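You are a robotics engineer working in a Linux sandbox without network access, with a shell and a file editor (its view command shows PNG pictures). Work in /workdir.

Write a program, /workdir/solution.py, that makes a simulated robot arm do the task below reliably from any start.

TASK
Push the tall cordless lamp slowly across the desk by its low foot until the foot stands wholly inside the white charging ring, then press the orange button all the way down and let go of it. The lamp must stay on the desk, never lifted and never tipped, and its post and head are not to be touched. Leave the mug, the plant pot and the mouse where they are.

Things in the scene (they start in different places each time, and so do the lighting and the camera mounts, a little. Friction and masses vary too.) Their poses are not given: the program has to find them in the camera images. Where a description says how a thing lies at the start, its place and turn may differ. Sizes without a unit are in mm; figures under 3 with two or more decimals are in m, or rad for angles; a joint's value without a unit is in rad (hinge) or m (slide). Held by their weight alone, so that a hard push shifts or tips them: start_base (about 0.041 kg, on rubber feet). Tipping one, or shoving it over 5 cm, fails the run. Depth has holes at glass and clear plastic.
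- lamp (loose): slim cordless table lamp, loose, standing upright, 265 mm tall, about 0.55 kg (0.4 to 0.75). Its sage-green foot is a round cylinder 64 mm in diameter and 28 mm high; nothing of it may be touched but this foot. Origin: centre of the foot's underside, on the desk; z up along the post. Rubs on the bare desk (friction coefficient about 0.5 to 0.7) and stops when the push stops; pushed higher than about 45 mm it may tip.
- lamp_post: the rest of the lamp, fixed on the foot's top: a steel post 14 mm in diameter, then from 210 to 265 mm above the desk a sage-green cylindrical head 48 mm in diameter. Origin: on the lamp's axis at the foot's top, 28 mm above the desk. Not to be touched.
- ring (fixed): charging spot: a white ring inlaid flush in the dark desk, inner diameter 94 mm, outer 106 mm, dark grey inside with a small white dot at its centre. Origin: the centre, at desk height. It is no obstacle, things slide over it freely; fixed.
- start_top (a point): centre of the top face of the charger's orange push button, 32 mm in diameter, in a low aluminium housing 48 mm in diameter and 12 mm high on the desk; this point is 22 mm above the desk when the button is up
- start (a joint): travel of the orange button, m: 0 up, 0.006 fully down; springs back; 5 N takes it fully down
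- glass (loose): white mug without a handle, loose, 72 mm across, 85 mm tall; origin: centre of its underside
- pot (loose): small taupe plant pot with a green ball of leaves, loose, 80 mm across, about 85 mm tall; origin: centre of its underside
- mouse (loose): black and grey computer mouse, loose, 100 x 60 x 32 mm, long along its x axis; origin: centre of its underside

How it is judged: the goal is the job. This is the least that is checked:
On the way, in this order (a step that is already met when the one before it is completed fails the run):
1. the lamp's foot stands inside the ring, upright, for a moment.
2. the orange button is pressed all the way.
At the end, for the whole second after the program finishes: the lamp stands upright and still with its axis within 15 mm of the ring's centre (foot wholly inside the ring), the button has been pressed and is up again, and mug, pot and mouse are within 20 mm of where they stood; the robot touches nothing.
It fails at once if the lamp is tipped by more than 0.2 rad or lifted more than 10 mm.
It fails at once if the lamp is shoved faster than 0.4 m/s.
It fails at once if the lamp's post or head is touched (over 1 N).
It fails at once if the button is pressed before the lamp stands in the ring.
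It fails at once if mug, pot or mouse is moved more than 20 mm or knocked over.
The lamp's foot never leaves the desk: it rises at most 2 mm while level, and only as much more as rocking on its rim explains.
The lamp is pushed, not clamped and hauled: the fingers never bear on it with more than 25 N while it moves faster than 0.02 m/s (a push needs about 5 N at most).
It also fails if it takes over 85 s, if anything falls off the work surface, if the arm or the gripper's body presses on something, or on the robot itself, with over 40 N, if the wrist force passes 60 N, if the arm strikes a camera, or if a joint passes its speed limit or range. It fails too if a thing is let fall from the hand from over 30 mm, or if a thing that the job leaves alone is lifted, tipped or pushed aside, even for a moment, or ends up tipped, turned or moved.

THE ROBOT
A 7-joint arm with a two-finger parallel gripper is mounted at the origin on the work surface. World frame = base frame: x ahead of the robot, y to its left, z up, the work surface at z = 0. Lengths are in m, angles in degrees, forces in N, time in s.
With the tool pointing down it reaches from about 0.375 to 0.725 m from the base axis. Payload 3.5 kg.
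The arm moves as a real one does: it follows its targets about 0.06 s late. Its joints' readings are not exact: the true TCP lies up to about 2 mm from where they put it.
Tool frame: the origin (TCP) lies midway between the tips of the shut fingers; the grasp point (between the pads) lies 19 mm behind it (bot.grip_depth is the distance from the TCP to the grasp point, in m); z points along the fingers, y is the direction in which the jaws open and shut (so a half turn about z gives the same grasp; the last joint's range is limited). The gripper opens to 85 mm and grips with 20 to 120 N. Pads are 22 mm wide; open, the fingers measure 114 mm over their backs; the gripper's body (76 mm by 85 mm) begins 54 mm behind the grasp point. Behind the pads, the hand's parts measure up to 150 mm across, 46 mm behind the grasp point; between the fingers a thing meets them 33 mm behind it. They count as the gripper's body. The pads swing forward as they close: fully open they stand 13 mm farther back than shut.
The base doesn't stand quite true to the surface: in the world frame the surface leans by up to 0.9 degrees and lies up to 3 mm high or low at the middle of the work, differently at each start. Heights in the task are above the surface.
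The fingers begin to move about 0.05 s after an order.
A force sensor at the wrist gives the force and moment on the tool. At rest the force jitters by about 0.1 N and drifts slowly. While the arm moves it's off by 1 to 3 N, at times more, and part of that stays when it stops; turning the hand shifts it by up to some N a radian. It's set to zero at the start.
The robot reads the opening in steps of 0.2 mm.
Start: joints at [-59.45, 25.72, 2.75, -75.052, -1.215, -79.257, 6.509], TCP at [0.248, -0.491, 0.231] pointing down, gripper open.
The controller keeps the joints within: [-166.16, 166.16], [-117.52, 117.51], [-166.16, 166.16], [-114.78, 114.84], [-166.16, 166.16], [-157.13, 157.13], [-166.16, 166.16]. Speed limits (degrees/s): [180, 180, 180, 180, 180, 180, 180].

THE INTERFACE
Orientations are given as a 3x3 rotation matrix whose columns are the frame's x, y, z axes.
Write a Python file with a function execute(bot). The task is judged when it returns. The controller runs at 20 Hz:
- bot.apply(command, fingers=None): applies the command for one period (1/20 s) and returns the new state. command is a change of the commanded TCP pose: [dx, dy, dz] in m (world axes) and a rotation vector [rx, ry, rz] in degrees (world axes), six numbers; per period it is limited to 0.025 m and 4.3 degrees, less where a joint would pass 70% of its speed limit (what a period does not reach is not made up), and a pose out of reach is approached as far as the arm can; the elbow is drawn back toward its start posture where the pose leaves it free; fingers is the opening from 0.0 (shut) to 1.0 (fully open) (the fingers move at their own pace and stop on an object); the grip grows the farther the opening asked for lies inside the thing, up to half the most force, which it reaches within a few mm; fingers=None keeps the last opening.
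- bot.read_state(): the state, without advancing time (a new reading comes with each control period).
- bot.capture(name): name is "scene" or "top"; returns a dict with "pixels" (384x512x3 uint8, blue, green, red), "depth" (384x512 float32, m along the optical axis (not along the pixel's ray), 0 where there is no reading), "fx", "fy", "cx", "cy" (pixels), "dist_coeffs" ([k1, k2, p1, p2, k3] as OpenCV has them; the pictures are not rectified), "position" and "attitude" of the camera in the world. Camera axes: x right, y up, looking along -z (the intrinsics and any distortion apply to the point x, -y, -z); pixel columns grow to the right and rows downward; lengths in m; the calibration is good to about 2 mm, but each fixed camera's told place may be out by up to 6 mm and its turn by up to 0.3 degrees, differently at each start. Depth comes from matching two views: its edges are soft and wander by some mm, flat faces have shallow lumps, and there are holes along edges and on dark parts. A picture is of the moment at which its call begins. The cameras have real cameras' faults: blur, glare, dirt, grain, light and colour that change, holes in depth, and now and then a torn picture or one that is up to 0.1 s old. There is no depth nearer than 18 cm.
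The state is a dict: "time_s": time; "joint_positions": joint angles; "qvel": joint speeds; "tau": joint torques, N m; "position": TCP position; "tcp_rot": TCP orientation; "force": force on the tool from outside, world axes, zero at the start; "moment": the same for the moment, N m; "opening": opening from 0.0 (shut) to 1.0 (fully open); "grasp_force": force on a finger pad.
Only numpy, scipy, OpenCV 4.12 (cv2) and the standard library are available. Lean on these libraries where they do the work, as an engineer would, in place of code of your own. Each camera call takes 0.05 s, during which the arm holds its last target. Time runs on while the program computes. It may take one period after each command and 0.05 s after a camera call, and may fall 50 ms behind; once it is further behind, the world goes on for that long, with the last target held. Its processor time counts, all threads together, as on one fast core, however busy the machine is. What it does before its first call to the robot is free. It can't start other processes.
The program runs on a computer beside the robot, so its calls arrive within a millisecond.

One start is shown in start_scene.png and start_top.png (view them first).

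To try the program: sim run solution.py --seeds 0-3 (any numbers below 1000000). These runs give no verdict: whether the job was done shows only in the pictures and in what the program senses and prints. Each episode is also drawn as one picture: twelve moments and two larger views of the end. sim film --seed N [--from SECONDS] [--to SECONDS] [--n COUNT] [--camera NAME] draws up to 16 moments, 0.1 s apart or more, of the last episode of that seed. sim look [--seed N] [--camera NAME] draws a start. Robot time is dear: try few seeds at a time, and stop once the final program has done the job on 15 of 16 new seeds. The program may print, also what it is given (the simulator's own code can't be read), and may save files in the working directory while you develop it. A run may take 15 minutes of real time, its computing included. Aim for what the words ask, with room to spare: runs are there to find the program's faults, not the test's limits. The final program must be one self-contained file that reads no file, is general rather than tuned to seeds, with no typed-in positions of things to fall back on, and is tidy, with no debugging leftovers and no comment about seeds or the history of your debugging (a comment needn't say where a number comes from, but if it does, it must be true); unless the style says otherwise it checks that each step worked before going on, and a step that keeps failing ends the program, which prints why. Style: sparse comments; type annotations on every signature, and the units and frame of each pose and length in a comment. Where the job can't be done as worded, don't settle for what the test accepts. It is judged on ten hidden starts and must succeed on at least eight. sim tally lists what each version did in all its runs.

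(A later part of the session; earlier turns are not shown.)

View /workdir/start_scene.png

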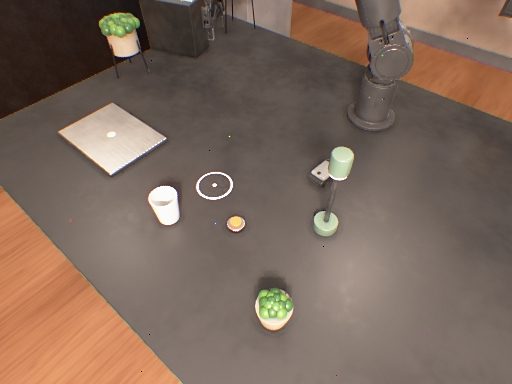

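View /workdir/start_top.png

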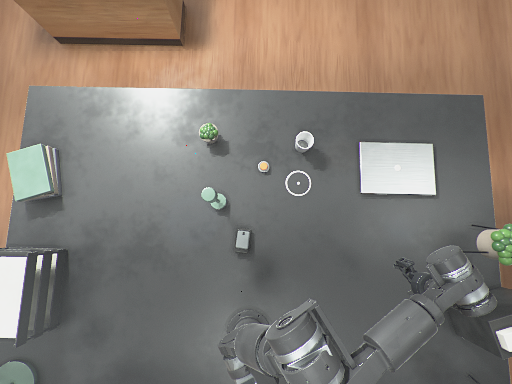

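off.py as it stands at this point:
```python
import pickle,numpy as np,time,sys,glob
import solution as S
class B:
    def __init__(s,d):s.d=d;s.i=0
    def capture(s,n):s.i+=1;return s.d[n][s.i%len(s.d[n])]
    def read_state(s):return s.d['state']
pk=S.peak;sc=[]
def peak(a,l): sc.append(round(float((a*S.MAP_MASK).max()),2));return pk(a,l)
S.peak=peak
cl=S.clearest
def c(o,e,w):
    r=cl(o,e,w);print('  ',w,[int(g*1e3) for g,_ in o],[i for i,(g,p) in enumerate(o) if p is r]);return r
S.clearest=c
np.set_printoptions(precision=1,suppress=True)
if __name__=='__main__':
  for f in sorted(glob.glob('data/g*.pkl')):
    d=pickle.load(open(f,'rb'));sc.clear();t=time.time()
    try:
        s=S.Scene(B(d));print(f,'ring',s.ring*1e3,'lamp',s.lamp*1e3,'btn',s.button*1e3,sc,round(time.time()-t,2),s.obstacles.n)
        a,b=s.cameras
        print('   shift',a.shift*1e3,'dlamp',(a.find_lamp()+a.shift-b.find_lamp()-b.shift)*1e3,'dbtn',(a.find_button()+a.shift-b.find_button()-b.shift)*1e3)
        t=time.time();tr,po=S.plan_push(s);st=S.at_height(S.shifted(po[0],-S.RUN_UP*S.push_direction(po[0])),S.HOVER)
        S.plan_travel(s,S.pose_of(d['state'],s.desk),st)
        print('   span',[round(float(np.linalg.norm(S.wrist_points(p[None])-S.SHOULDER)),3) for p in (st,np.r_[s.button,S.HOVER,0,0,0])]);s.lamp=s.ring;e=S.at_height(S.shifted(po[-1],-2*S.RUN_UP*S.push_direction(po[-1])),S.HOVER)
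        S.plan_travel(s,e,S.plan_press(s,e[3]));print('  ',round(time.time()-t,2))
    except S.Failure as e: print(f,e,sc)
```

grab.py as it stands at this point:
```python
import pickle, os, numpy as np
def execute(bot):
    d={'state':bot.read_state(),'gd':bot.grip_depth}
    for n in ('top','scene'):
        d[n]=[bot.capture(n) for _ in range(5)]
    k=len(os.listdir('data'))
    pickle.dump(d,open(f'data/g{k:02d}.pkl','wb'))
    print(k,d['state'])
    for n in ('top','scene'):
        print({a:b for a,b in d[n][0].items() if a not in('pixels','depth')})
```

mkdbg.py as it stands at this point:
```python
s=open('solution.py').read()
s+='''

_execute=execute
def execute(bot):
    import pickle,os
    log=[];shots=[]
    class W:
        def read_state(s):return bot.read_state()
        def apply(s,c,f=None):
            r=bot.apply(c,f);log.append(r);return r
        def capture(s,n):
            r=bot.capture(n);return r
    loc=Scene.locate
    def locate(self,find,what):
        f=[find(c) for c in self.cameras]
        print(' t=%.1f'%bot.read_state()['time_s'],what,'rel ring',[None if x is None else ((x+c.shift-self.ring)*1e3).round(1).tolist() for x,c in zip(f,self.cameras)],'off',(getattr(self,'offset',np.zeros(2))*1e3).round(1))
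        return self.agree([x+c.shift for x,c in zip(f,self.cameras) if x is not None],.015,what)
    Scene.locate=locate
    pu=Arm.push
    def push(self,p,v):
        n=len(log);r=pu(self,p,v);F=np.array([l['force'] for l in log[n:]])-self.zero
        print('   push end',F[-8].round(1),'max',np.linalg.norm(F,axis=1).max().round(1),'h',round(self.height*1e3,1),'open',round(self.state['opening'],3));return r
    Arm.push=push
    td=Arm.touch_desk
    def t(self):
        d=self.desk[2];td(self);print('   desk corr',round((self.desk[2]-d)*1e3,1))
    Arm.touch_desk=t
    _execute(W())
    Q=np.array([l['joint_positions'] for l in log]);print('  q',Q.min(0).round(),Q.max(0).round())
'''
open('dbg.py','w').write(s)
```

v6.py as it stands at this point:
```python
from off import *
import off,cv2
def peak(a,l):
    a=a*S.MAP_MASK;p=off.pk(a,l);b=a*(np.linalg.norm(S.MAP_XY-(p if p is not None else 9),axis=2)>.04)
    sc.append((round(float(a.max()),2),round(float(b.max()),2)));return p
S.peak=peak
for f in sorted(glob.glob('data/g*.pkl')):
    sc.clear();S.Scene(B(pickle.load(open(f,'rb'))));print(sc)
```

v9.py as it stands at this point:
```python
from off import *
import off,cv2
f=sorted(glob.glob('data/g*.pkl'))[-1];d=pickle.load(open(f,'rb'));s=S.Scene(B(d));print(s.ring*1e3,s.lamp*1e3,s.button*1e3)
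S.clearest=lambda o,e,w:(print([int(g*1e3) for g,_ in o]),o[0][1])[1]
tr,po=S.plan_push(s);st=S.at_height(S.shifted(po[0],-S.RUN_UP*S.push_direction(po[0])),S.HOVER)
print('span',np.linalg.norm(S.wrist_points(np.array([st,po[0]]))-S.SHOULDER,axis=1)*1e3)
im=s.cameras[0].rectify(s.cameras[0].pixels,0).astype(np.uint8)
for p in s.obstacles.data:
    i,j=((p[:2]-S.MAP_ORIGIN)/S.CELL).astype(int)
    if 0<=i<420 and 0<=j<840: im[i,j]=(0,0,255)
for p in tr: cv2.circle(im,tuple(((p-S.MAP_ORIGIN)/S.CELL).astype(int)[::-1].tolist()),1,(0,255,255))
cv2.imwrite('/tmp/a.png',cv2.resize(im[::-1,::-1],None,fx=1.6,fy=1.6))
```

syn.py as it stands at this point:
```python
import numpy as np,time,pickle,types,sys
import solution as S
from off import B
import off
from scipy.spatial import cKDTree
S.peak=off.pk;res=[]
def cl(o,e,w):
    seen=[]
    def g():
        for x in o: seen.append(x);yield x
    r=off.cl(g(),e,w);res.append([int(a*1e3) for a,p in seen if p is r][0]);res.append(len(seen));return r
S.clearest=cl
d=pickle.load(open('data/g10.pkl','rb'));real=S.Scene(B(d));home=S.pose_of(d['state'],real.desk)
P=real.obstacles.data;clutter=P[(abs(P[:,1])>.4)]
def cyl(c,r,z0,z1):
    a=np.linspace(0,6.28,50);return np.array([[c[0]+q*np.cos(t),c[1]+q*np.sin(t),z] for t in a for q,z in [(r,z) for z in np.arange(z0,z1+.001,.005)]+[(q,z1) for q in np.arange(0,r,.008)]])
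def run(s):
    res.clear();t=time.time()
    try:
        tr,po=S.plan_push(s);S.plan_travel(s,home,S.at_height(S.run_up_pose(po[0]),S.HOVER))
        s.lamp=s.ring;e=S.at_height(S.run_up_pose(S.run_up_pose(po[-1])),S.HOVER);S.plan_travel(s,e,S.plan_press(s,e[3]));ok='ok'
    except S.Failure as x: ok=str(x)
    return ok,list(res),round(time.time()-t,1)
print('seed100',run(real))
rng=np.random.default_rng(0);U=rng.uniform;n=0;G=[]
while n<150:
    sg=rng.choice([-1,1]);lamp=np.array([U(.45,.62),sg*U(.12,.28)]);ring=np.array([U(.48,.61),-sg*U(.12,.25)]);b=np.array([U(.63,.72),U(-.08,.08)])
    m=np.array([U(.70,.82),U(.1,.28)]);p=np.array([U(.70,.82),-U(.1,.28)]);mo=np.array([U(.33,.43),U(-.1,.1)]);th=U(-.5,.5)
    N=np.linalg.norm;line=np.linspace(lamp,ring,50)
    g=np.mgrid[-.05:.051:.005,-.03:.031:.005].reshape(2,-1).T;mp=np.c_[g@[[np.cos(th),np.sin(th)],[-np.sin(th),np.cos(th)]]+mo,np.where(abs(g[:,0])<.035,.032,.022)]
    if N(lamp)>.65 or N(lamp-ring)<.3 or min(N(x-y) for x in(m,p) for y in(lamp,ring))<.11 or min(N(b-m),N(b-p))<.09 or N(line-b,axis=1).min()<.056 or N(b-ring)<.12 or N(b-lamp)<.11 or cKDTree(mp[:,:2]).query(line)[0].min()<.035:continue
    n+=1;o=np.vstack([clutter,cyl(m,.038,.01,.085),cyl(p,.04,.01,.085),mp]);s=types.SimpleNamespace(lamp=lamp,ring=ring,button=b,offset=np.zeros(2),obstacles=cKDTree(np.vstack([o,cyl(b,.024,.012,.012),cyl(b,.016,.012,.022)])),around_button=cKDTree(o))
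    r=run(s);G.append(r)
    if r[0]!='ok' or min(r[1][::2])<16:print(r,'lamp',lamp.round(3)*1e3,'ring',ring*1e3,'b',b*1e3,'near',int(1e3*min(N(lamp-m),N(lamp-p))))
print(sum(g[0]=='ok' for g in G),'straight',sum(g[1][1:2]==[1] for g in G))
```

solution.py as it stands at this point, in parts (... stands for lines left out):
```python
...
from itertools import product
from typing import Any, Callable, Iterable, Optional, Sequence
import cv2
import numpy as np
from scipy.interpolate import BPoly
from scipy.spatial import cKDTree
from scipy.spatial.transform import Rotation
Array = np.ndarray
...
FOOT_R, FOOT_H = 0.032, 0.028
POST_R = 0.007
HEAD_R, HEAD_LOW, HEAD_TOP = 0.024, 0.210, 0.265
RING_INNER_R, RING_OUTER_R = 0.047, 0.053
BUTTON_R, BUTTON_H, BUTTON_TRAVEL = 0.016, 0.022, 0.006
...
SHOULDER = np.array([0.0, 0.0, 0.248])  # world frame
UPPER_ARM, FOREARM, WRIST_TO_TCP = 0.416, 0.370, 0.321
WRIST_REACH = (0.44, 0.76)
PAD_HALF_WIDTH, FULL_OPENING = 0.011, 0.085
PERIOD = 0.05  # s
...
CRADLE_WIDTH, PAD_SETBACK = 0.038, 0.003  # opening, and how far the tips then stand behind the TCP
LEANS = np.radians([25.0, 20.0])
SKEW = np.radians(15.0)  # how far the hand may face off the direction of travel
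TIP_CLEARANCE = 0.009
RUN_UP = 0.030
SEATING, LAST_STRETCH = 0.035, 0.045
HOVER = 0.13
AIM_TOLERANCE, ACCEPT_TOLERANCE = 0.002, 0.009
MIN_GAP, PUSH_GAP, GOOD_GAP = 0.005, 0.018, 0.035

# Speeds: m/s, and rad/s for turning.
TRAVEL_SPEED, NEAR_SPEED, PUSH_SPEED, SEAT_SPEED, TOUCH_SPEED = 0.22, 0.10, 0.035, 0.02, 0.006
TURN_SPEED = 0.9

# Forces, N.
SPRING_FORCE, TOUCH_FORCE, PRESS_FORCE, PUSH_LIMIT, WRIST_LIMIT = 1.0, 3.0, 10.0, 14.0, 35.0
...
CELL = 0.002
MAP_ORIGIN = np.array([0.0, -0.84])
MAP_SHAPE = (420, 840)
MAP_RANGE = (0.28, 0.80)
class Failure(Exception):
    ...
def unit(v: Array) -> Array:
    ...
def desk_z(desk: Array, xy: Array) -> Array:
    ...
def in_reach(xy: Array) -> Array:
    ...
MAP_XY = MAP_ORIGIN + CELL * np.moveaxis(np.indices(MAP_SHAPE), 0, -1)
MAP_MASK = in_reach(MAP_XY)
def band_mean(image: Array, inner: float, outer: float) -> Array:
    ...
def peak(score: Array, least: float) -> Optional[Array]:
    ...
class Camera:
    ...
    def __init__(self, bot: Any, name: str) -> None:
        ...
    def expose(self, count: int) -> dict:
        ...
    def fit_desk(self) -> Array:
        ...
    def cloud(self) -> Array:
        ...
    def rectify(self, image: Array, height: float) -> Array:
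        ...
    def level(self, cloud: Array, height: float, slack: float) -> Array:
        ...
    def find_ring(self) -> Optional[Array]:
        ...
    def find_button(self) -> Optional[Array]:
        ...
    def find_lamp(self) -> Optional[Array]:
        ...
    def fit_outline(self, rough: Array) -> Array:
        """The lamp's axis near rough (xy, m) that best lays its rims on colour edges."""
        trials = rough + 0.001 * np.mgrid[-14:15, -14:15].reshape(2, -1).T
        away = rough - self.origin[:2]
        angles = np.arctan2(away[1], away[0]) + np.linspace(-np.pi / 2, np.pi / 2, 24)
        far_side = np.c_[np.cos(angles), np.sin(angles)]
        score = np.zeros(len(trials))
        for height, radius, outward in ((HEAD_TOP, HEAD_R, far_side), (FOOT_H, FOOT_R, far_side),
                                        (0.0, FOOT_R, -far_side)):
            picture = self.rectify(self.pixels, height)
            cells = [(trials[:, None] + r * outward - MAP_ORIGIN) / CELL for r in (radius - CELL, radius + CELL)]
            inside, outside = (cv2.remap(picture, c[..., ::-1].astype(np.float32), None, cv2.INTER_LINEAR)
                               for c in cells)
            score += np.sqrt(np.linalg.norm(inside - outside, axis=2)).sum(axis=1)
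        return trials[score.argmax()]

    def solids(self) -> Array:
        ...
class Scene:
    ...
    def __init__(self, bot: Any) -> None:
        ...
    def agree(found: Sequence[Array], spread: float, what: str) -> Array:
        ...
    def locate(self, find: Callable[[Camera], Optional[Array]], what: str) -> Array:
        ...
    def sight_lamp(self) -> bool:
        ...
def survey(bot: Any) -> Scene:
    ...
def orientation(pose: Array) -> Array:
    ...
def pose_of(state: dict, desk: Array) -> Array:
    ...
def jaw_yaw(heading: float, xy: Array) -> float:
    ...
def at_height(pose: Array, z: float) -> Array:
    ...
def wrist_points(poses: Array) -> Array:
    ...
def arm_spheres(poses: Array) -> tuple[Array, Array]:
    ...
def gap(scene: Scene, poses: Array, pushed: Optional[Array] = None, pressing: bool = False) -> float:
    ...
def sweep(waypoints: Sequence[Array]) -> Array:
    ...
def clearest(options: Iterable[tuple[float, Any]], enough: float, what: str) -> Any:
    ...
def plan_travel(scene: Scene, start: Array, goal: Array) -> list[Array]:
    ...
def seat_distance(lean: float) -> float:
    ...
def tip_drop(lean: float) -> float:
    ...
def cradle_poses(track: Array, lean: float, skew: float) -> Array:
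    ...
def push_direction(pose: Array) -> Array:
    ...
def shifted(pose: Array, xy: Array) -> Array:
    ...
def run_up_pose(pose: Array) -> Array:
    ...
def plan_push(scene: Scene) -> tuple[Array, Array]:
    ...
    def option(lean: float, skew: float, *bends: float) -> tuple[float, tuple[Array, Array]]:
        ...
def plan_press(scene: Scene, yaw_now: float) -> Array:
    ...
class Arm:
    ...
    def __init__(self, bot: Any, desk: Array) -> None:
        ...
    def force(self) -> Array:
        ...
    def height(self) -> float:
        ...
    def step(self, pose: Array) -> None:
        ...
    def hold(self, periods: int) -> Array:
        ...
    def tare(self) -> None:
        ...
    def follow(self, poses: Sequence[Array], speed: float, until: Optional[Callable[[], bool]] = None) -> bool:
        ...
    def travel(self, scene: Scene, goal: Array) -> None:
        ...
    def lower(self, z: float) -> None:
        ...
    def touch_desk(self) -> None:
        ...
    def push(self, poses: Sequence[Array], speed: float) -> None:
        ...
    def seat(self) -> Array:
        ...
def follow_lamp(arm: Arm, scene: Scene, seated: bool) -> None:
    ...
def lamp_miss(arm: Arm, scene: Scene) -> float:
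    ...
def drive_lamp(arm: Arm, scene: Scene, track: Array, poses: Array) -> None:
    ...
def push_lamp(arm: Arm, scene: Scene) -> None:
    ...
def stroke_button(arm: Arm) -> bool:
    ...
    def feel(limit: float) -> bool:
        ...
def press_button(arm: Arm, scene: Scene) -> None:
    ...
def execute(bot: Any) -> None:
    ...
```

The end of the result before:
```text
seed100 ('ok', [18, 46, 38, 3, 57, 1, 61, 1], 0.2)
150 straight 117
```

```bash
cd /workdir; python3 mkdbg.py; cat >> dbg.py <<'E'
_cl=clearest
def clearest(o,e,w):
    seen=[]
    def g():
        for x in o: seen.append(x);yield x
    r=_cl(g(),e,w);print('   plan',w,[int(a*1e3) for a,p in seen if p is r],len(seen),'first',int(seen[0][0]*1e3));return r
E
for s in 100 201 228; do sim run dbg.py --seeds $s; done; sim tally
```

```text
seed 100: ran (42.11 s, 1.66 s of it while the program computed)
  peaks (forces smoothed over 0.04 s; joint_speed as a share of its limit): {'wrist_N': 4.33, 'joint_speed': 0.25}
  printed:
     t=0.8 button rel ring [[58.1, 129.1], [61.0, 129.8]] off [0. 0.]
     t=1.0 lamp rel ring [[-0.0, 337.2], [5.3, 336.4]] off [0. 0.]
       plan push the lamp [18] 46 first 0
       plan travel [38] 3 first -24
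       desk corr 2.1
       push end [ 0.5  0.9 -0.3] max 1.7 h 10.9 open 0.447
     t=17.2 lamp rel ring [[-1.7, 294.8], [3.6, 294.6]] off [0. 0.]
       push end [ 0.3  1.1 -1.2] max 2.1 h 10.8 open 0.447
     t=21.8 lamp rel ring [[-20.9, 171.4], [-15.3, 172.2]] off [-0.8 -0.4]
       push end [-0.8  1.  -1.3] max 2.2 h 11.4 open 0.447
     t=26.5 lamp rel ring [[-16.4, 38.8], [-10.7, 41.6]] off [-1.6 -1.2]
       push end [-0.9  1.4  1.3] max 2.7 h 10.8 open 0.447
     t=29.6 lamp rel ring [[-3.0, -1.9], [9.7, 11.3]] off [-1.  -2.1]
     t=30.0 lamp rel ring [[-2.3, -1.4], [10.0, 11.7]] off [-1.  -2.1]
     t=33.3 lamp rel ring [[-2.1, -2.7], [-3.9, 20.9]] off [-1.  -2.1]
     t=33.7 lamp rel ring [[-2.7, -2.0], [-3.2, 21.3]] off [-1.  -2.1]
       plan travel [36] 4 first 1
     t=40.4 lamp rel ring [[-2.3, -2.2], [8.8, 11.2]] off [-1.  -2.1]
     t=40.8 lamp rel ring [[-3.0, -1.7], [8.9, 12.0]] off [-1.  -2.1]
    Stopped: the lamp cannot be seen.
      q [-60.  12. -25. -99. -30. -91. -94.] [ 35.  59.  25. -57.  11. -39.   7.]
seed 100 drawn, picture: /workdir/pics/film_23_100.png
1 run
seed 201: ran (45.54 s, 2.99 s of it while the program computed)
  peaks (forces smoothed over 0.04 s; joint_speed as a share of its limit): {'wrist_N': 10.76, 'joint_speed': 0.18}
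  printed:
     t=0.7 button rel ring [[139.6, -211.8], [143.7, -210.5]] off [0. 0.]
     t=0.9 lamp rel ring [[62.8, -372.5], [65.5, -371.7]] off [0. 0.]
       plan push the lamp [5] 1050 first -1000
       plan travel [38] 1 first 38
       desk corr -0.6
       push end [ 0.5 -1.4 -0.1] max 1.9 h 10.7 open 0.447
     t=16.1 lamp rel ring [[60.0, -328.7], [63.2, -327.1]] off [0. 0.]
       push end [-0.  -1.5  1.7] max 2.8 h 10.7 open 0.447
     t=21.1 lamp rel ring [[58.6, -186.5], [63.1, -184.3]] off [-0.4 -5. ]
       push end [-0.7 -0.7 -0.6] max 2.5 h 10.7 open 0.447
     t=26.6 lamp rel ring [[7.8, -35.9], [12.5, -34.7]] off [-0.7 -3.6]
       push end [-0.6 -1.1  0.6] max 1.6 h 10.7 open 0.447
     t=29.4 lamp rel ring [[-1.6, -3.3], [4.4, -2.0]] off [-1.3 -3.8]
       push end [-0.4 -1.   0.3] max 1.6 h 10.7 open 0.447
     t=30.5 lamp rel ring [[-3.0, -1.0], [3.0, 1.0]] off [-1.3 -3.8]
     t=33.8 lamp rel ring [[-3.0, -0.4], [2.1, 0.8]] off [-1.3 -3.8]
    The lamp stands 0.5 mm from the ring's centre.
       plan reach the button [118] 1 first 118
       plan travel [68] 1 first 68
    Button: felt for 6.2 mm going down and 5.4 mm coming up, 10.6 N at the stop, 16.8 mm above the desk.
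     t=44.2 lamp rel ring [[-3.1, -0.4], [2.2, 0.8]] off [-1.3 -3.8]
    Done: button pressed, lamp 0.5 mm from the ring's centre.
      q [-59.  26.   3. -76.  -9. -92.   7.] [ -1.  60.  20. -43.  15. -62.  82.]
seed 201 drawn, picture: /workdir/pics/film_24_201.png
1 run
seed 228: ran (50.79 s, 1.24 s of it while the program computed)
  peaks (forces smoothed over 0.04 s; joint_speed as a share of its limit): {'wrist_N': 10.75, 'joint_speed': 0.18}
  printed:
     t=0.7 button rel ring [[89.8, -98.3], [93.7, -95.7]] off [0. 0.]
     t=0.8 lamp rel ring [[-2.2, -414.9], [3.5, -410.8]] off [0. 0.]
       plan push the lamp [25] 1 first 25
       plan travel [38] 1 first 38
       desk corr 2.3
       push end [ 0.1 -1.1 -0.1] max 2.3 h 12.0 open 0.447
     t=13.7 lamp rel ring [[-1.4, -370.3], [3.1, -366.6]] off [0. 0.]
       push end [ 0.4 -0.9  0.5] max 2.4 h 12.0 open 0.447
     t=19.2 lamp rel ring [[-1.1, -212.6], [2.0, -210.2]] off [-0.3 -2.3]
       push end [ 0.1 -1.5  0.8] max 2.3 h 12.0 open 0.447
     t=24.9 lamp rel ring [[-2.1, -44.2], [2.6, -41.2]] off [-0.6 -1.5]
       push end [ 0.4 -1.5  1. ] max 2.5 h 12.0 open 0.447
     t=28.1 lamp rel ring [[-2.6, -1.6], [2.9, 0.1]] off [-1. -1.]
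     t=31.3 lamp rel ring [[-2.6, -2.4], [11.5, -12.0]] off [-1. -1.]
     t=31.7 lamp rel ring [[-2.3, -2.4], [11.2, -11.6]] off [-1. -1.]
       plan travel [67] 1 first 67
     t=36.2 lamp rel ring [[-2.5, -2.4], [9.8, -11.9]] off [-1. -1.]
     t=36.5 lamp rel ring [[-2.4, -2.7], [2.9, 0.4]] off [-1. -1.]
    The lamp stands 1.2 mm from the ring's centre.
       plan reach the button [28] 24 first 3
       plan travel [34] 19 first 34
    Button: felt for 6.1 mm going down and 5.2 mm coming up, 10.3 N at the stop, 17.5 mm above the desk.
     t=49.5 lamp rel ring [None, [3.5, 0.1]] off [-1. -1.]
    Done: button pressed, lamp 3.5 mm from the ring's centre.
      q [-59.  18.  -2. -92. -16. -98. -31.] [  7.  62.  23. -40.  21. -53.  84.]
seed 228 drawn, picture: /workdir/pics/film_25_228.png
1 run
version 1, grab.py: 9 runs, on seeds 0-7,100; peak wrist force 0 N, highest fall 0 mm, largest shift of a thing to be left alone 0 mm
version 2, probe.py: 1 runs, on seeds 0; peak wrist force 6 N, highest fall 0 mm, largest shift of a thing to be left alone 0 mm
version 3, dbg.py: 2 runs, on seeds 1-2; peak wrist force 12 N, highest fall 0 mm, largest shift of a thing to be left alone 0 mm
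version 4, f1.py: 1 runs, on seeds 7; peak wrist force 12 N, highest fall 0 mm, largest shift of a thing to be left alone 0 mm
version 5, f2.py: 1 runs, on seeds 3; peak wrist force 5 N, highest fall 0 mm, largest shift of a thing to be left alone 0 mm
version 6, f2.py: 1 runs, on seeds 3; peak wrist force 11 N, highest fall 0 mm, largest shift of a thing to be left alone 0 mm
version 7, dbg.py: 2 runs, on seeds 4-5; peak wrist force 11 N, highest fall 0 mm, largest shift of a thing to be left alone 0 mm
version 8, f3.py: 1 runs, on seeds 5; peak wrist force 5 N, highest fall 0 mm, largest shift of a thing to be left alone 0 mm
version 9, solution.py: 4 runs, on seeds 100-103; peak wrist force 11 N, highest fall 0 mm, largest shift of a thing to be left alone 0 mm
version 10, dbg.py: 3 runs, on seeds 100,201,228; peak wrist force 11 N, highest fall 0 mm, largest shift of a thing to be left alone 0 mm
The program as it stands hasn't run.
```

```bash
cd /workdir; python3 - <<'E'
s=open('solution.py').read()
def rep(a,b):
    global s
    assert a in s,a
    s=s.replace(a,b)
rep("lays its rims on colour edges","lays its rims on the edges of its green")
rep('''        score = np.zeros(len(trials))
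''','''        # Brightness counts for little, or the white ring would attract the foot's rim.
        green = self.pixels @ np.float32([-1.0, 2.1, -1.0])
        score = np.zeros(len(trials))
''')
rep("picture = self.rectify(self.pixels, height)","picture = self.rectify(green, height)")
rep("np.sqrt(np.linalg.norm(inside - outside, axis=2)).sum(axis=1)","np.clip(inside - outside, -10, 45).sum(axis=1)")
open('solution.py','w').write(s)
s=open('mkdbg.py').read()
s=s.replace("    _execute(W())\n",'''    rec=[];sl=Scene.sight_lamp
    def sight(self):
        r=sl(self);rec.append([(c.pixels.astype(np.uint8),c.depth) for c in self.cameras]);return r
    Scene.sight_lamp=sight
    global survey,clearest
    sv=survey;keep=[]
    def survey(b):
        s=sv(b);keep.append(s);keep.append(dict(lamp=s.lamp,ring=s.ring,button=s.button,offset=s.offset,obstacles=s.obstacles,around_button=s.around_button));return s
    _cl=clearest
    def clearest(o,e,w):
        seen=[]
        def g():
            for x in o: seen.append(x);yield x
        r=_cl(g(),e,w);print('   plan',w,[int(a*1e3) for a,p in seen if p is r],len(seen),'first',int(seen[0][0]*1e3));return r
    _execute(W())
    pickle.dump((keep[1],[{k:v for k,v in c.__dict__.items() if k!='bot'} for c in keep[0].cameras],rec),open('data/run_%d.pk'%int(keep[0].cameras[0].origin[0]*1e6),'wb'))
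''')
open('mkdbg.py','w').write(s)
E
python3 mkdbg.py; python3 - <<'E'
import sys;sys.path.insert(0,'/workdir')
from off import *
for f in sorted(glob.glob('data/g*.pkl')):
    s=S.Scene(B(pickle.load(open(f,'rb'))));a,b=s.cameras;print(s.lamp*1e3,(a.find_lamp()+a.shift-b.find_lamp()-b.shift)*1e3)
E
sim run dbg.py --seeds 100;sim run grab.py --seeds 201 | head -1; ls data
```

```text
[ 454.1 -192.1] [-2.9 -1.6]
[ 482.8 -253.2] [-3.  -2.7]
[490.8 243.6] [-2.5 -1.9]
[ 584.5 -194.5] [-2.3  2. ]
[554.2 222.6] [-0.1 -1.4]
[ 548.9 -194.2] [-3.1 -1.7]
[ 575.  -147.8] [-0.7  0.9]
[541.9 145.9] [-1.8  0.4]
[586.6 154.1] [-7.1  1.4]
seed 100: ran (45.41 s, 1.31 s of it while the program computed)
  peaks (forces smoothed over 0.04 s; joint_speed as a share of its limit): {'wrist_N': 15.65, 'joint_speed': 0.23}
  printed:
     t=0.8 button rel ring [[58.1, 129.1], [61.0, 129.8]] off [0. 0.]
     t=1.0 lamp rel ring [[-0.0, 338.2], [6.3, 336.4]] off [0. 0.]
       plan push the lamp [22] 96 first 0
       plan travel [38] 3 first -23
       desk corr 2.1
       push end [0.7 1.4 1.5] max 2.9 h 10.6 open 0.447
     t=17.3 lamp rel ring [[4.6, 294.7], [10.4, 294.4]] off [0. 0.]
       push end [ 1.1  0.6 -1.3] max 2.5 h 11.0 open 0.447
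     t=21.8 lamp rel ring [[-18.2, 171.6], [-11.0, 172.2]] off [-1.5  0.2]
       push end [-0.4  1.1 -1.4] max 2.3 h 11.4 open 0.447
     t=26.6 lamp rel ring [[-15.2, 38.4], [-9.9, 42.8]] off [-1.3 -0.6]
       push end [-0.3  1.4  1.5] max 2.4 h 10.8 open 0.447
     t=29.7 lamp rel ring [[-3.2, -1.4], [1.5, 2.4]] off [-1.7 -1.5]
     t=33.0 lamp rel ring [[-3.3, -1.8], [1.2, 1.9]] off [-1.7 -1.5]
    The lamp stands 1.0 mm from the ring's centre.
       plan reach the button [57] 1 first 57
       plan travel [65] 1 first 65
    Button: felt for 6.2 mm going down and 5.7 mm coming up, 13.3 N at the stop, 15.1 mm above the desk.
     t=44.1 lamp rel ring [[-3.6, -2.1], [3.8, 4.6]] off [-1.7 -1.5]
    Done: button pressed, lamp 1.3 mm from the ring's centre.
      q [ -60.   11.  -14. -100.  -31.  -83.  -83.] [ 38.  56.  26. -62.  -0. -40.   7.]
seed 100 drawn, picture: /workdir/pics/film_26_100.png
1 run
seed 201: ran (1.8 s)
g00.pkl
g01.pkl
g02.pkl
g03.pkl
g04.pkl
g05.pkl
g06.pkl
g07.pkl
g10.pkl
g12.pkl
probe.pk
rock.pk
run_435216.pk
```

```bash
cd /workdir; cat > v10.py <<'E'
from off import *
import off,cv2
d=pickle.load(open('data/g12.pkl','rb'));s=S.Scene(B(d));print(s.ring*1e3,s.lamp*1e3,s.button*1e3)
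out=[]
def c(o,e,w):
    o=list(o);out.extend(o);return max(o,key=lambda x:x[0])[1]
S.clearest=c
tr,po=S.plan_push(s)
def rep(tr,po):
    st=S.run_up_pose(po[0]);P=np.vstack([np.linspace(S.at_height(st,.13),st,5),po])
    C,r=S.arm_spheres(P);D,I=s.obstacles.query(C);D=D-r;i,j=np.unravel_index(D.argmin(),D.shape)
    print('lean',np.degrees(np.linalg.norm(po[0,4:])).round(),'dir',S.push_direction(po[0])*100,'span',np.linalg.norm(S.wrist_points(P)-S.SHOULDER,axis=1)[:6]*1e3,'min',int(D.min()*1e3),'pose',i,'sphere',j,C[i,j]*1e3,s.obstacles.data[I[i,j]]*1e3)
rep(tr,po);rep(*out[0][1])
for g,p in sorted(out,key=lambda x:-x[0])[:40:5]:print(int(g*1e3),end=' ');rep(*p)
im=s.cameras[0].rectify(s.cameras[0].pixels,0).astype(np.uint8)
for p in s.obstacles.data:
    i,j=((p[:2]-S.MAP_ORIGIN)/S.CELL).astype(int)
    if 0<=i<420 and 0<=j<840: im[i,j]=(0,0,255)
for p in tr: cv2.circle(im,tuple(((p-S.MAP_ORIGIN)/S.CELL).astype(int)[::-1].tolist()),1,(0,255,255))
cv2.imwrite('/tmp/a.png',cv2.resize(im[::-1,::-1][:260,230:680],None,fx=2.5,fy=2.5))
E
python3 v10.py
```

View /tmp/a.png

```text
[569.  194.4] [ 633.3 -177.8] [710.7 -16.7]
lean 25.0 dir [12.6 99.2] span [735.8 729.4 724.1 720.  717.2 705.3] min 9 pose 6 sphere 3 [ 673.8 -242.2   76.2] [ 704. -232.   80.]
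lean 25.0 dir [-17.   98.5] span [784.8 778.8 773.9 770.1 767.4 748.9] min -14 pose 11 sphere 3 [ 687.7 -187.3   76.2] [ 696. -188.   76.]
9 lean 25.0 dir [12.6 99.2] span [735.8 729.4 724.1 720.  717.2 705.3] min 9 pose 6 sphere 3 [ 673.8 -242.2   76.2] [ 704. -232.   80.]
7 lean 25.0 dir [11.4 99.3] span [737.9 731.5 726.2 722.2 719.3 707.1] min 7 pose 6 sphere 3 [ 675.3 -241.3   76.2] [ 704. -232.   80.]
6 lean 20.0 dir [12.6 99.2] span [728.6 721.6 715.8 711.2 707.9 697. ] min 6 pose 5 sphere 3 [ 677.4 -243.5   77.6] [ 704. -232.   80.]
5 lean 25.0 dir [10.2 99.5] span [739.9 733.5 728.3 724.3 721.4 709. ] min 5 pose 13 sphere 7 [ 667.5 -189.    76.2] [ 696. -188.   76.]
5 lean 20.0 dir [11.4 99.3] span [730.4 723.5 717.7 713.1 709.8 698.6] min 5 pose 5 sphere 3 [ 678.2 -243.    77.6] [ 704. -232.   80.]
4 lean 20.0 dir [29.5 95.6] span [700.8 693.5 687.5 682.7 679.3 672.9] min 4 pose 14 sphere 7 [ 669.7 -179.5   77.6] [ 696. -188.   76.]
4 lean 25.0 dir [10.2 99.5] span [739.9 733.5 728.3 724.3 721.5 709. ] min 4 pose 13 sphere 3 [ 668.8 -188.1   76.2] [ 696. -188.   76.]
3 lean 20.0 dir [12.6 99.2] span [728.6 721.6 715.8 711.2 707.9 696.9] min 4 pose 31 sphere 4 [675.4  -9.7  19.3] [692. -12.  16.]
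```

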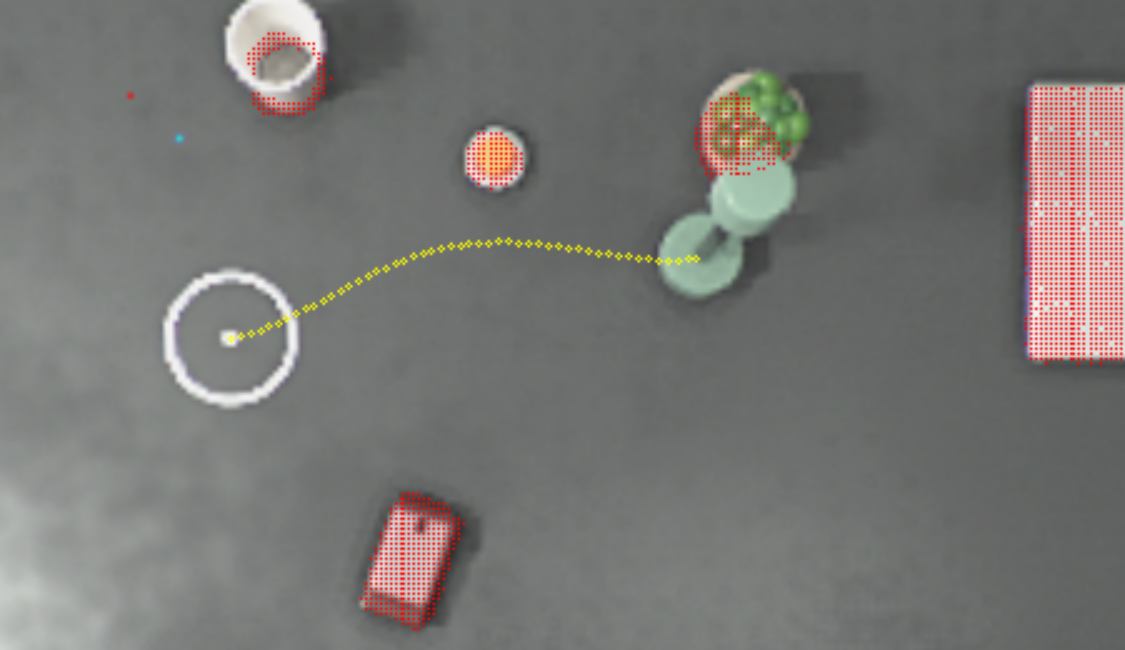

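```bash
cd /workdir; sed -i 's/MIN_GAP, PUSH_GAP, GOOD_GAP = 0.005/MIN_GAP, PUSH_GAP, GOOD_GAP = 0.003/' solution.py; sed -i 's/U(.45,.62)/U(.45,.64)/; s/N(lamp)>.65/N(lamp)>.68/; s/y in(lamp,ring))<.11/y in(lamp,ring))<.10/; s/n<150/n<300/; s/min(N(b-m),N(b-p))<.09/min(N(b-m),N(b-p))<.08/; s/N(b-ring)<.12/N(b-ring)<.10/' syn.py; python3 syn.py
```

```text
seed100 ('ok', [18, 46, 38, 3, 57, 1, 61, 1], 0.2)
('ok', [12, 1050, 38, 3, 31, 24, 68, 1], 2.4) lamp [620. 128.] ring [ 505.8 -202.7] b [701.   17.1] near 103
('ok', [25, 1, 35, 6, 8, 24, 53, 1], 0.0) lamp [512. 235.] ring [ 543.  -249.9] b [699.8  52.9] near 244
('ok', [25, 1, 38, 1, 12, 24, 55, 1], 0.0) lamp [ 506. -215.] ring [526.2 215.7] b [683.3 -46.9] near 224
('ok', [11, 1050, 38, 3, 35, 1, 62, 1], 2.6) lamp [619. 152.] ring [ 512.4 -167.3] b [717.6   8.3] near 139
('no clear, reachable way to push the lamp', [], 1.1) lamp [638. 205.] ring [ 480.3 -198.2] b [698. -51.] near 113
('ok', [25, 1, 38, 1, 13, 24, 55, 1], 0.0) lamp [ 533. -237.] ring [604.2 224.6] b [670.3  58.5] near 167
('ok', [25, 1, 38, 1, 15, 24, 56, 1], 0.0) lamp [ 574. -205.] ring [494.  176.4] b [716.6 -72.6] near 232
('ok', [25, 1, 36, 3, 15, 24, 57, 1], 0.0) lamp [597. 185.] ring [ 561.4 -203.4] b [708.1  68.3] near 173
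('ok', [13, 1050, 38, 3, 180, 1, 68, 1], 1.4) lamp [623. 226.] ring [ 538.  -127.3] b [718.1  48.7] near 108
('ok', [25, 1, 38, 12, 14, 24, 55, 1], 0.0) lamp [499. 266.] ring [ 546.2 -194.6] b [683.9 -47. ] near 225
299 straight 202
```

```bash
cd /workdir; sim run solution.py --seeds 300-307
```

```text
seed 300: ran (49.72 s, 2.02 s of it while the program computed)
  peaks (forces smoothed over 0.04 s; joint_speed as a share of its limit): {'wrist_N': 10.48, 'joint_speed': 0.32}
  printed:
    The lamp stands 1.6 mm from the ring's centre.
    Button: felt for 6.1 mm going down and 6.2 mm coming up, 10.6 N at the stop, 15.2 mm above the desk.
    Done: button pressed, lamp 1.5 mm from the ring's centre.
seed 301: ran (44.63 s, 0.88 s of it while the program computed)
  peaks (forces smoothed over 0.04 s; joint_speed as a share of its limit): {'wrist_N': 14.6, 'joint_speed': 0.27}
  printed:
    The lamp stands 0.5 mm from the ring's centre.
    Button: felt for 6.1 mm going down and 5.7 mm coming up, 12.5 N at the stop, 17.0 mm above the desk.
    Done: button pressed, lamp 0.5 mm from the ring's centre.
seed 302: ran (40.88 s, 0.83 s of it while the program computed)
  peaks (forces smoothed over 0.04 s; joint_speed as a share of its limit): {'wrist_N': 11.73, 'joint_speed': 0.24}
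  printed:
    The lamp stands 0.2 mm from the ring's centre.
    Button: felt for 6.2 mm going down and 5.8 mm coming up, 11.0 N at the stop, 17.1 mm above the desk.
    Done: button pressed, lamp 0.6 mm from the ring's centre.
seed 303: ran (43.79 s, 0.89 s of it while the program computed)
  peaks (forces smoothed over 0.04 s; joint_speed as a share of its limit): {'wrist_N': 13.78, 'joint_speed': 0.3}
  printed:
    The lamp stands 0.3 mm from the ring's centre.
    Button: felt for 6.2 mm going down and 6.0 mm coming up, 12.2 N at the stop, 17.9 mm above the desk.
    Done: button pressed, lamp 0.5 mm from the ring's centre.
seed 304: ran (43.36 s, 0.86 s of it while the program computed)
  peaks (forces smoothed over 0.04 s; joint_speed as a share of its limit): {'wrist_N': 15.13, 'joint_speed': 0.23}
  printed:
    The lamp stands 0.2 mm from the ring's centre.
    Button: felt for 6.2 mm going down and 6.1 mm coming up, 13.5 N at the stop, 17.1 mm above the desk.
    Done: button pressed, lamp 0.4 mm from the ring's centre.
seed 305: ran (40.82 s, 0.92 s of it while the program computed)
  peaks (forces smoothed over 0.04 s; joint_speed as a share of its limit): {'wrist_N': 11.09, 'joint_speed': 0.28}
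  printed:
    The lamp stands 0.9 mm from the ring's centre.
    Button: felt for 6.2 mm going down and 5.8 mm coming up, 11.1 N at the stop, 16.5 mm above the desk.
    Done: button pressed, lamp 0.8 mm from the ring's centre.
seed 306: ran (44.24 s, 0.84 s of it while the program computed)
  peaks (forces smoothed over 0.04 s; joint_speed as a share of its limit): {'wrist_N': 12.22, 'joint_speed': 0.25}
  printed:
    The lamp stands 2.6 mm from the ring's centre.
    Button: felt for 6.2 mm going down and 6.0 mm coming up, 11.4 N at the stop, 16.9 mm above the desk.
    Done: button pressed, lamp 2.6 mm from the ring's centre.
seed 307: ran (44.18 s, 0.88 s of it while the program computed)
  peaks (forces smoothed over 0.04 s; joint_speed as a share of its limit): {'wrist_N': 11.84, 'joint_speed': 0.41}
  printed:
    The lamp stands 0.9 mm from the ring's centre.
    Button: felt for 6.2 mm going down and 5.7 mm coming up, 11.3 N at the stop, 17.0 mm above the desk.
    Done: button pressed, lamp 2.6 mm from the ring's centre.
seed 300 drawn, picture: /workdir/pics/film_35_300.png
seed 301 drawn, picture: /workdir/pics/film_35_301.png
seed 302 drawn, picture: /workdir/pics/film_35_302.png
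seed 303 drawn, picture: /workdir/pics/film_35_303.png
seed 304 drawn, picture: /workdir/pics/film_35_304.png
seed 305 drawn, picture: /workdir/pics/film_35_305.png
seed 306 drawn, picture: /workdir/pics/film_35_306.png
seed 307 drawn, picture: /workdir/pics/film_35_307.png
8 run
```

```bash
cd /workdir; sim run solution.py --seeds 308-315; sim tally | tail -4; python3 - <<'E'
import cv2,glob,numpy as np
fs=sorted(glob.glob('pics/film_*_3[01]?.png'),key=lambda f:f[-7:]);print(len(fs))
ims=[cv2.imread(f) for f in fs]
ims=[np.hstack([i[785:975,190:420],cv2.resize(i[760:1080,720:1060],(190,190))]) for i in ims]
cv2.imwrite('/tmp/a.png',np.vstack([np.hstack(ims[i:i+4]) for i in range(0,16,4)]))
E
```

View /tmp/a.png

```text
seed 308: ran (44.18 s, 2.88 s of it while the program computed)
  peaks (forces smoothed over 0.04 s; joint_speed as a share of its limit): {'wrist_N': 11.8, 'joint_speed': 0.21}
  printed:
    The lamp stands 1.4 mm from the ring's centre.
    Button: felt for 6.2 mm going down and 5.8 mm coming up, 11.6 N at the stop, 16.0 mm above the desk.
    Done: button pressed, lamp 1.6 mm from the ring's centre.
seed 309: ran (45.45 s, 0.95 s of it while the program computed)
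  peaks (forces smoothed over 0.04 s; joint_speed as a share of its limit): {'wrist_N': 14.03, 'joint_speed': 0.24}
  printed:
    The lamp stands 1.7 mm from the ring's centre.
    Button: felt for 6.2 mm going down and 5.8 mm coming up, 12.7 N at the stop, 16.7 mm above the desk.
    Done: button pressed, lamp 1.6 mm from the ring's centre.
seed 310: ran (43.66 s, 0.96 s of it while the program computed)
  peaks (forces smoothed over 0.04 s; joint_speed as a share of its limit): {'wrist_N': 13.56, 'joint_speed': 0.3}
  printed:
    The lamp stands 0.5 mm from the ring's centre.
    Button: felt for 6.3 mm going down and 5.9 mm coming up, 13.1 N at the stop, 15.3 mm above the desk.
    Done: button pressed, lamp 2.0 mm from the ring's centre.
seed 311: ran (46.78 s, 0.93 s of it while the program computed)
  peaks (forces smoothed over 0.04 s; joint_speed as a share of its limit): {'wrist_N': 10.5, 'joint_speed': 0.27}
  printed:
    The lamp stands 1.0 mm from the ring's centre.
    Button: felt for 6.2 mm going down and 5.7 mm coming up, 10.8 N at the stop, 15.8 mm above the desk.
    Done: button pressed, lamp 1.8 mm from the ring's centre.
seed 312: ran (44.64 s, 0.99 s of it while the program computed)
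  peaks (forces smoothed over 0.04 s; joint_speed as a share of its limit): {'wrist_N': 11.05, 'joint_speed': 0.27}
  printed:
    The lamp stands 1.4 mm from the ring's centre.
    Button: felt for 6.2 mm going down and 6.2 mm coming up, 10.7 N at the stop, 16.3 mm above the desk.
    Done: button pressed, lamp 0.3 mm from the ring's centre.
seed 313: ran (41.49 s, 0.84 s of it while the program computed)
  peaks (forces smoothed over 0.04 s; joint_speed as a share of its limit): {'wrist_N': 11.5, 'joint_speed': 0.27}
  printed:
    The lamp stands 1.1 mm from the ring's centre.
    Button: felt for 6.2 mm going down and 5.5 mm coming up, 11.3 N at the stop, 16.7 mm above the desk.
    Done: button pressed, lamp 0.3 mm from the ring's centre.
seed 314: ran (43.54 s, 0.89 s of it while the program computed)
  peaks (forces smoothed over 0.04 s; joint_speed as a share of its limit): {'wrist_N': 11.87, 'joint_speed': 0.26}
  printed:
    The lamp stands 0.3 mm from the ring's centre.
    Button: felt for 6.3 mm going down and 6.0 mm coming up, 11.8 N at the stop, 16.6 mm above the desk.
    Done: button pressed, lamp 1.1 mm from the ring's centre.
seed 315: ran (4.88 s, 3.08 s of it while the program computed)
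  peaks (forces smoothed over 0.04 s; joint_speed as a share of its limit): {'wrist_N': 0.01, 'joint_speed': 0.0}
  printed:
    Stopped: no clear, reachable way to push the lamp.
seed 308 drawn, picture: /workdir/pics/film_43_308.png
seed 309 drawn, picture: /workdir/pics/film_43_309.png
seed 310 drawn, picture: /workdir/pics/film_43_310.png
seed 311 drawn, picture: /workdir/pics/film_43_311.png
seed 312 drawn, picture: /workdir/pics/film_43_312.png
seed 313 drawn, picture: /workdir/pics/film_43_313.png
seed 314 drawn, picture: /workdir/pics/film_43_314.png
8 run
version 9, solution.py: 4 runs, on seeds 100-103; peak wrist force 11 N, highest fall 0 mm, largest shift of a thing to be left alone 0 mm
version 10, dbg.py: 3 runs, on seeds 100,201,228; peak wrist force 11 N, highest fall 0 mm, largest shift of a thing to be left alone 0 mm
version 11, dbg.py: 1 runs, on seeds 100; peak wrist force 16 N, highest fall 0 mm, largest shift of a thing to be left alone 0 mm
version 12, solution.py as it stands: 16 runs, on seeds 300-315; peak wrist force 15 N, highest fall 0 mm, largest shift of a thing to be left alone 0 mm
15
Traceback (most recent call last):
  File "<stdin>", line 5, in <module>
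ValueError: all the input array dimensions except for the concatenation axis must match exactly, but along dimension 1, the array at index 0 has size 1680 and the array at index 3 has size 1260
```

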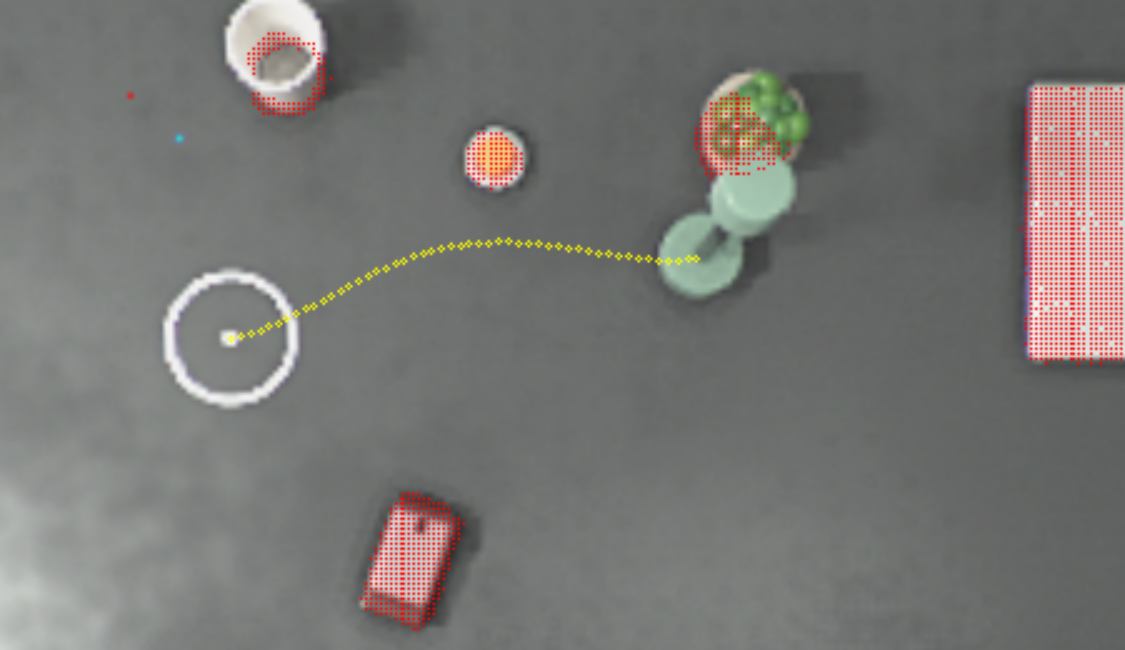

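```bash
cd /workdir; p=$(sim look --seed 315 --camera top | sed 's/picture: //'); python3 - $p <<'E'
import cv2,glob,numpy as np,sys
fs=sorted(glob.glob('pics/film_*_3[01]?.png'),key=lambda f:f[-7:])
ims=[cv2.imread(f) for f in fs]
ims=[np.hstack([i[785:975,190:420],cv2.resize(i[760:1080,720:1060],(190,190))]) for i in ims]
l=cv2.imread(sys.argv[1]);ims.append(np.zeros_like(ims[0]))
cv2.imwrite('/tmp/ends.png',np.vstack([np.hstack(ims[i:i+4]) for i in range(0,16,4)]))
cv2.imwrite('/tmp/l.png',cv2.resize(l[95:265,150:380],None,fx=4,fy=4,interpolation=cv2.INTER_CUBIC))
E
mkdir -p dev; mv dbg.py f?.py grab.py probe.py mkdbg.py off.py syn.py v*.py tail.txt data dev/; ls; grep -nE "seed|open\(|pickle" solution.py
```

View /tmp/ends.png

View /tmp/l.png

```text
dev
pics
solution.py
start_scene.png
start_top.png
```

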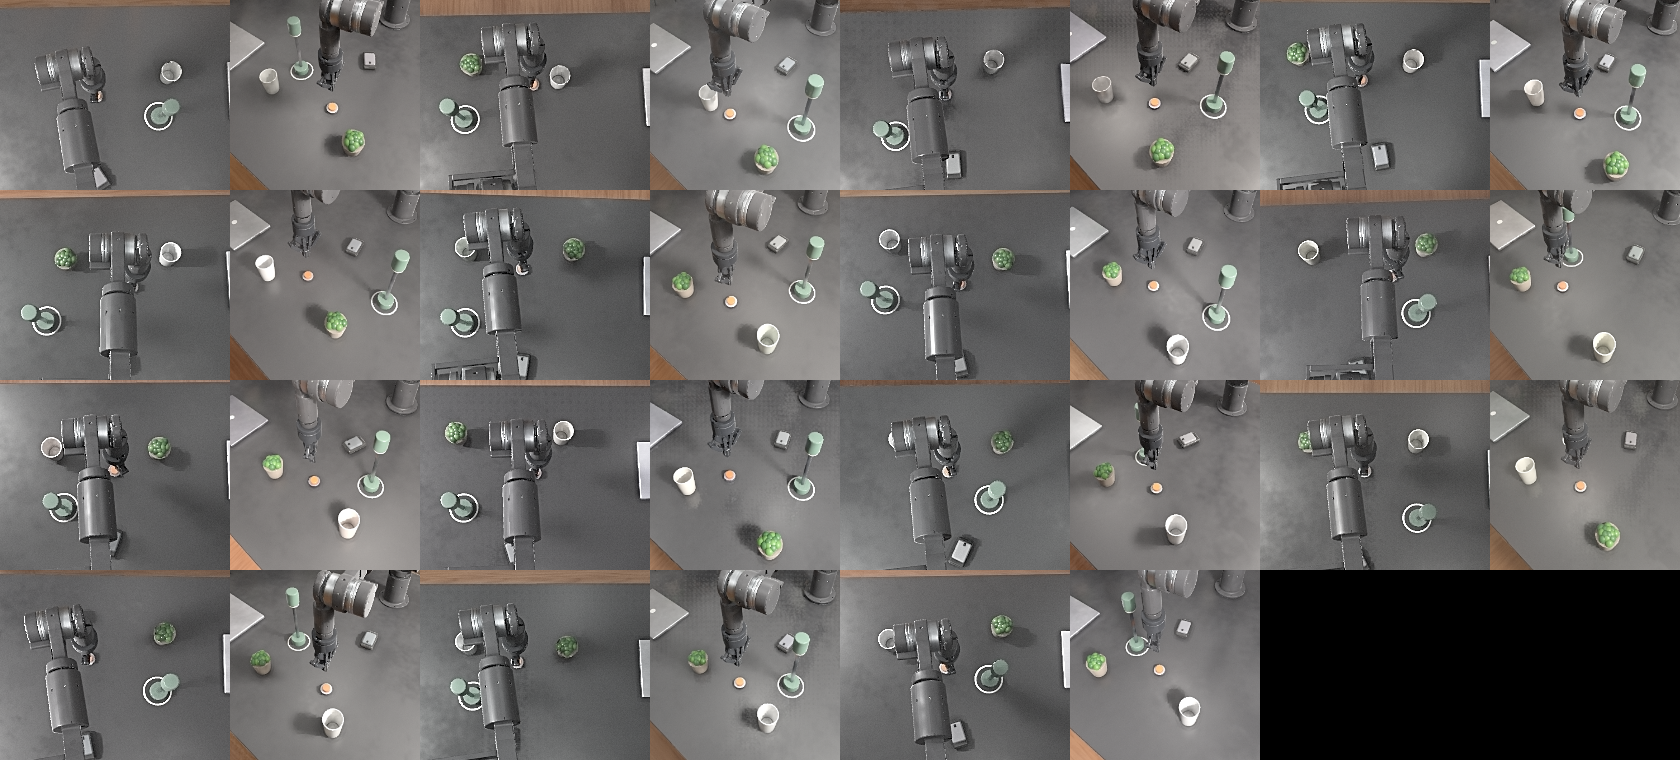

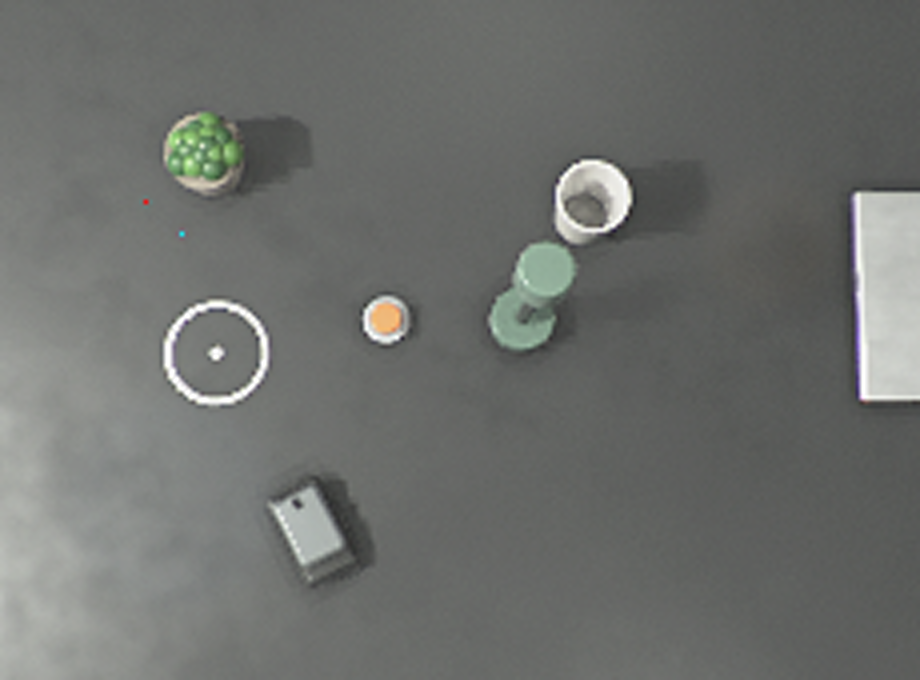

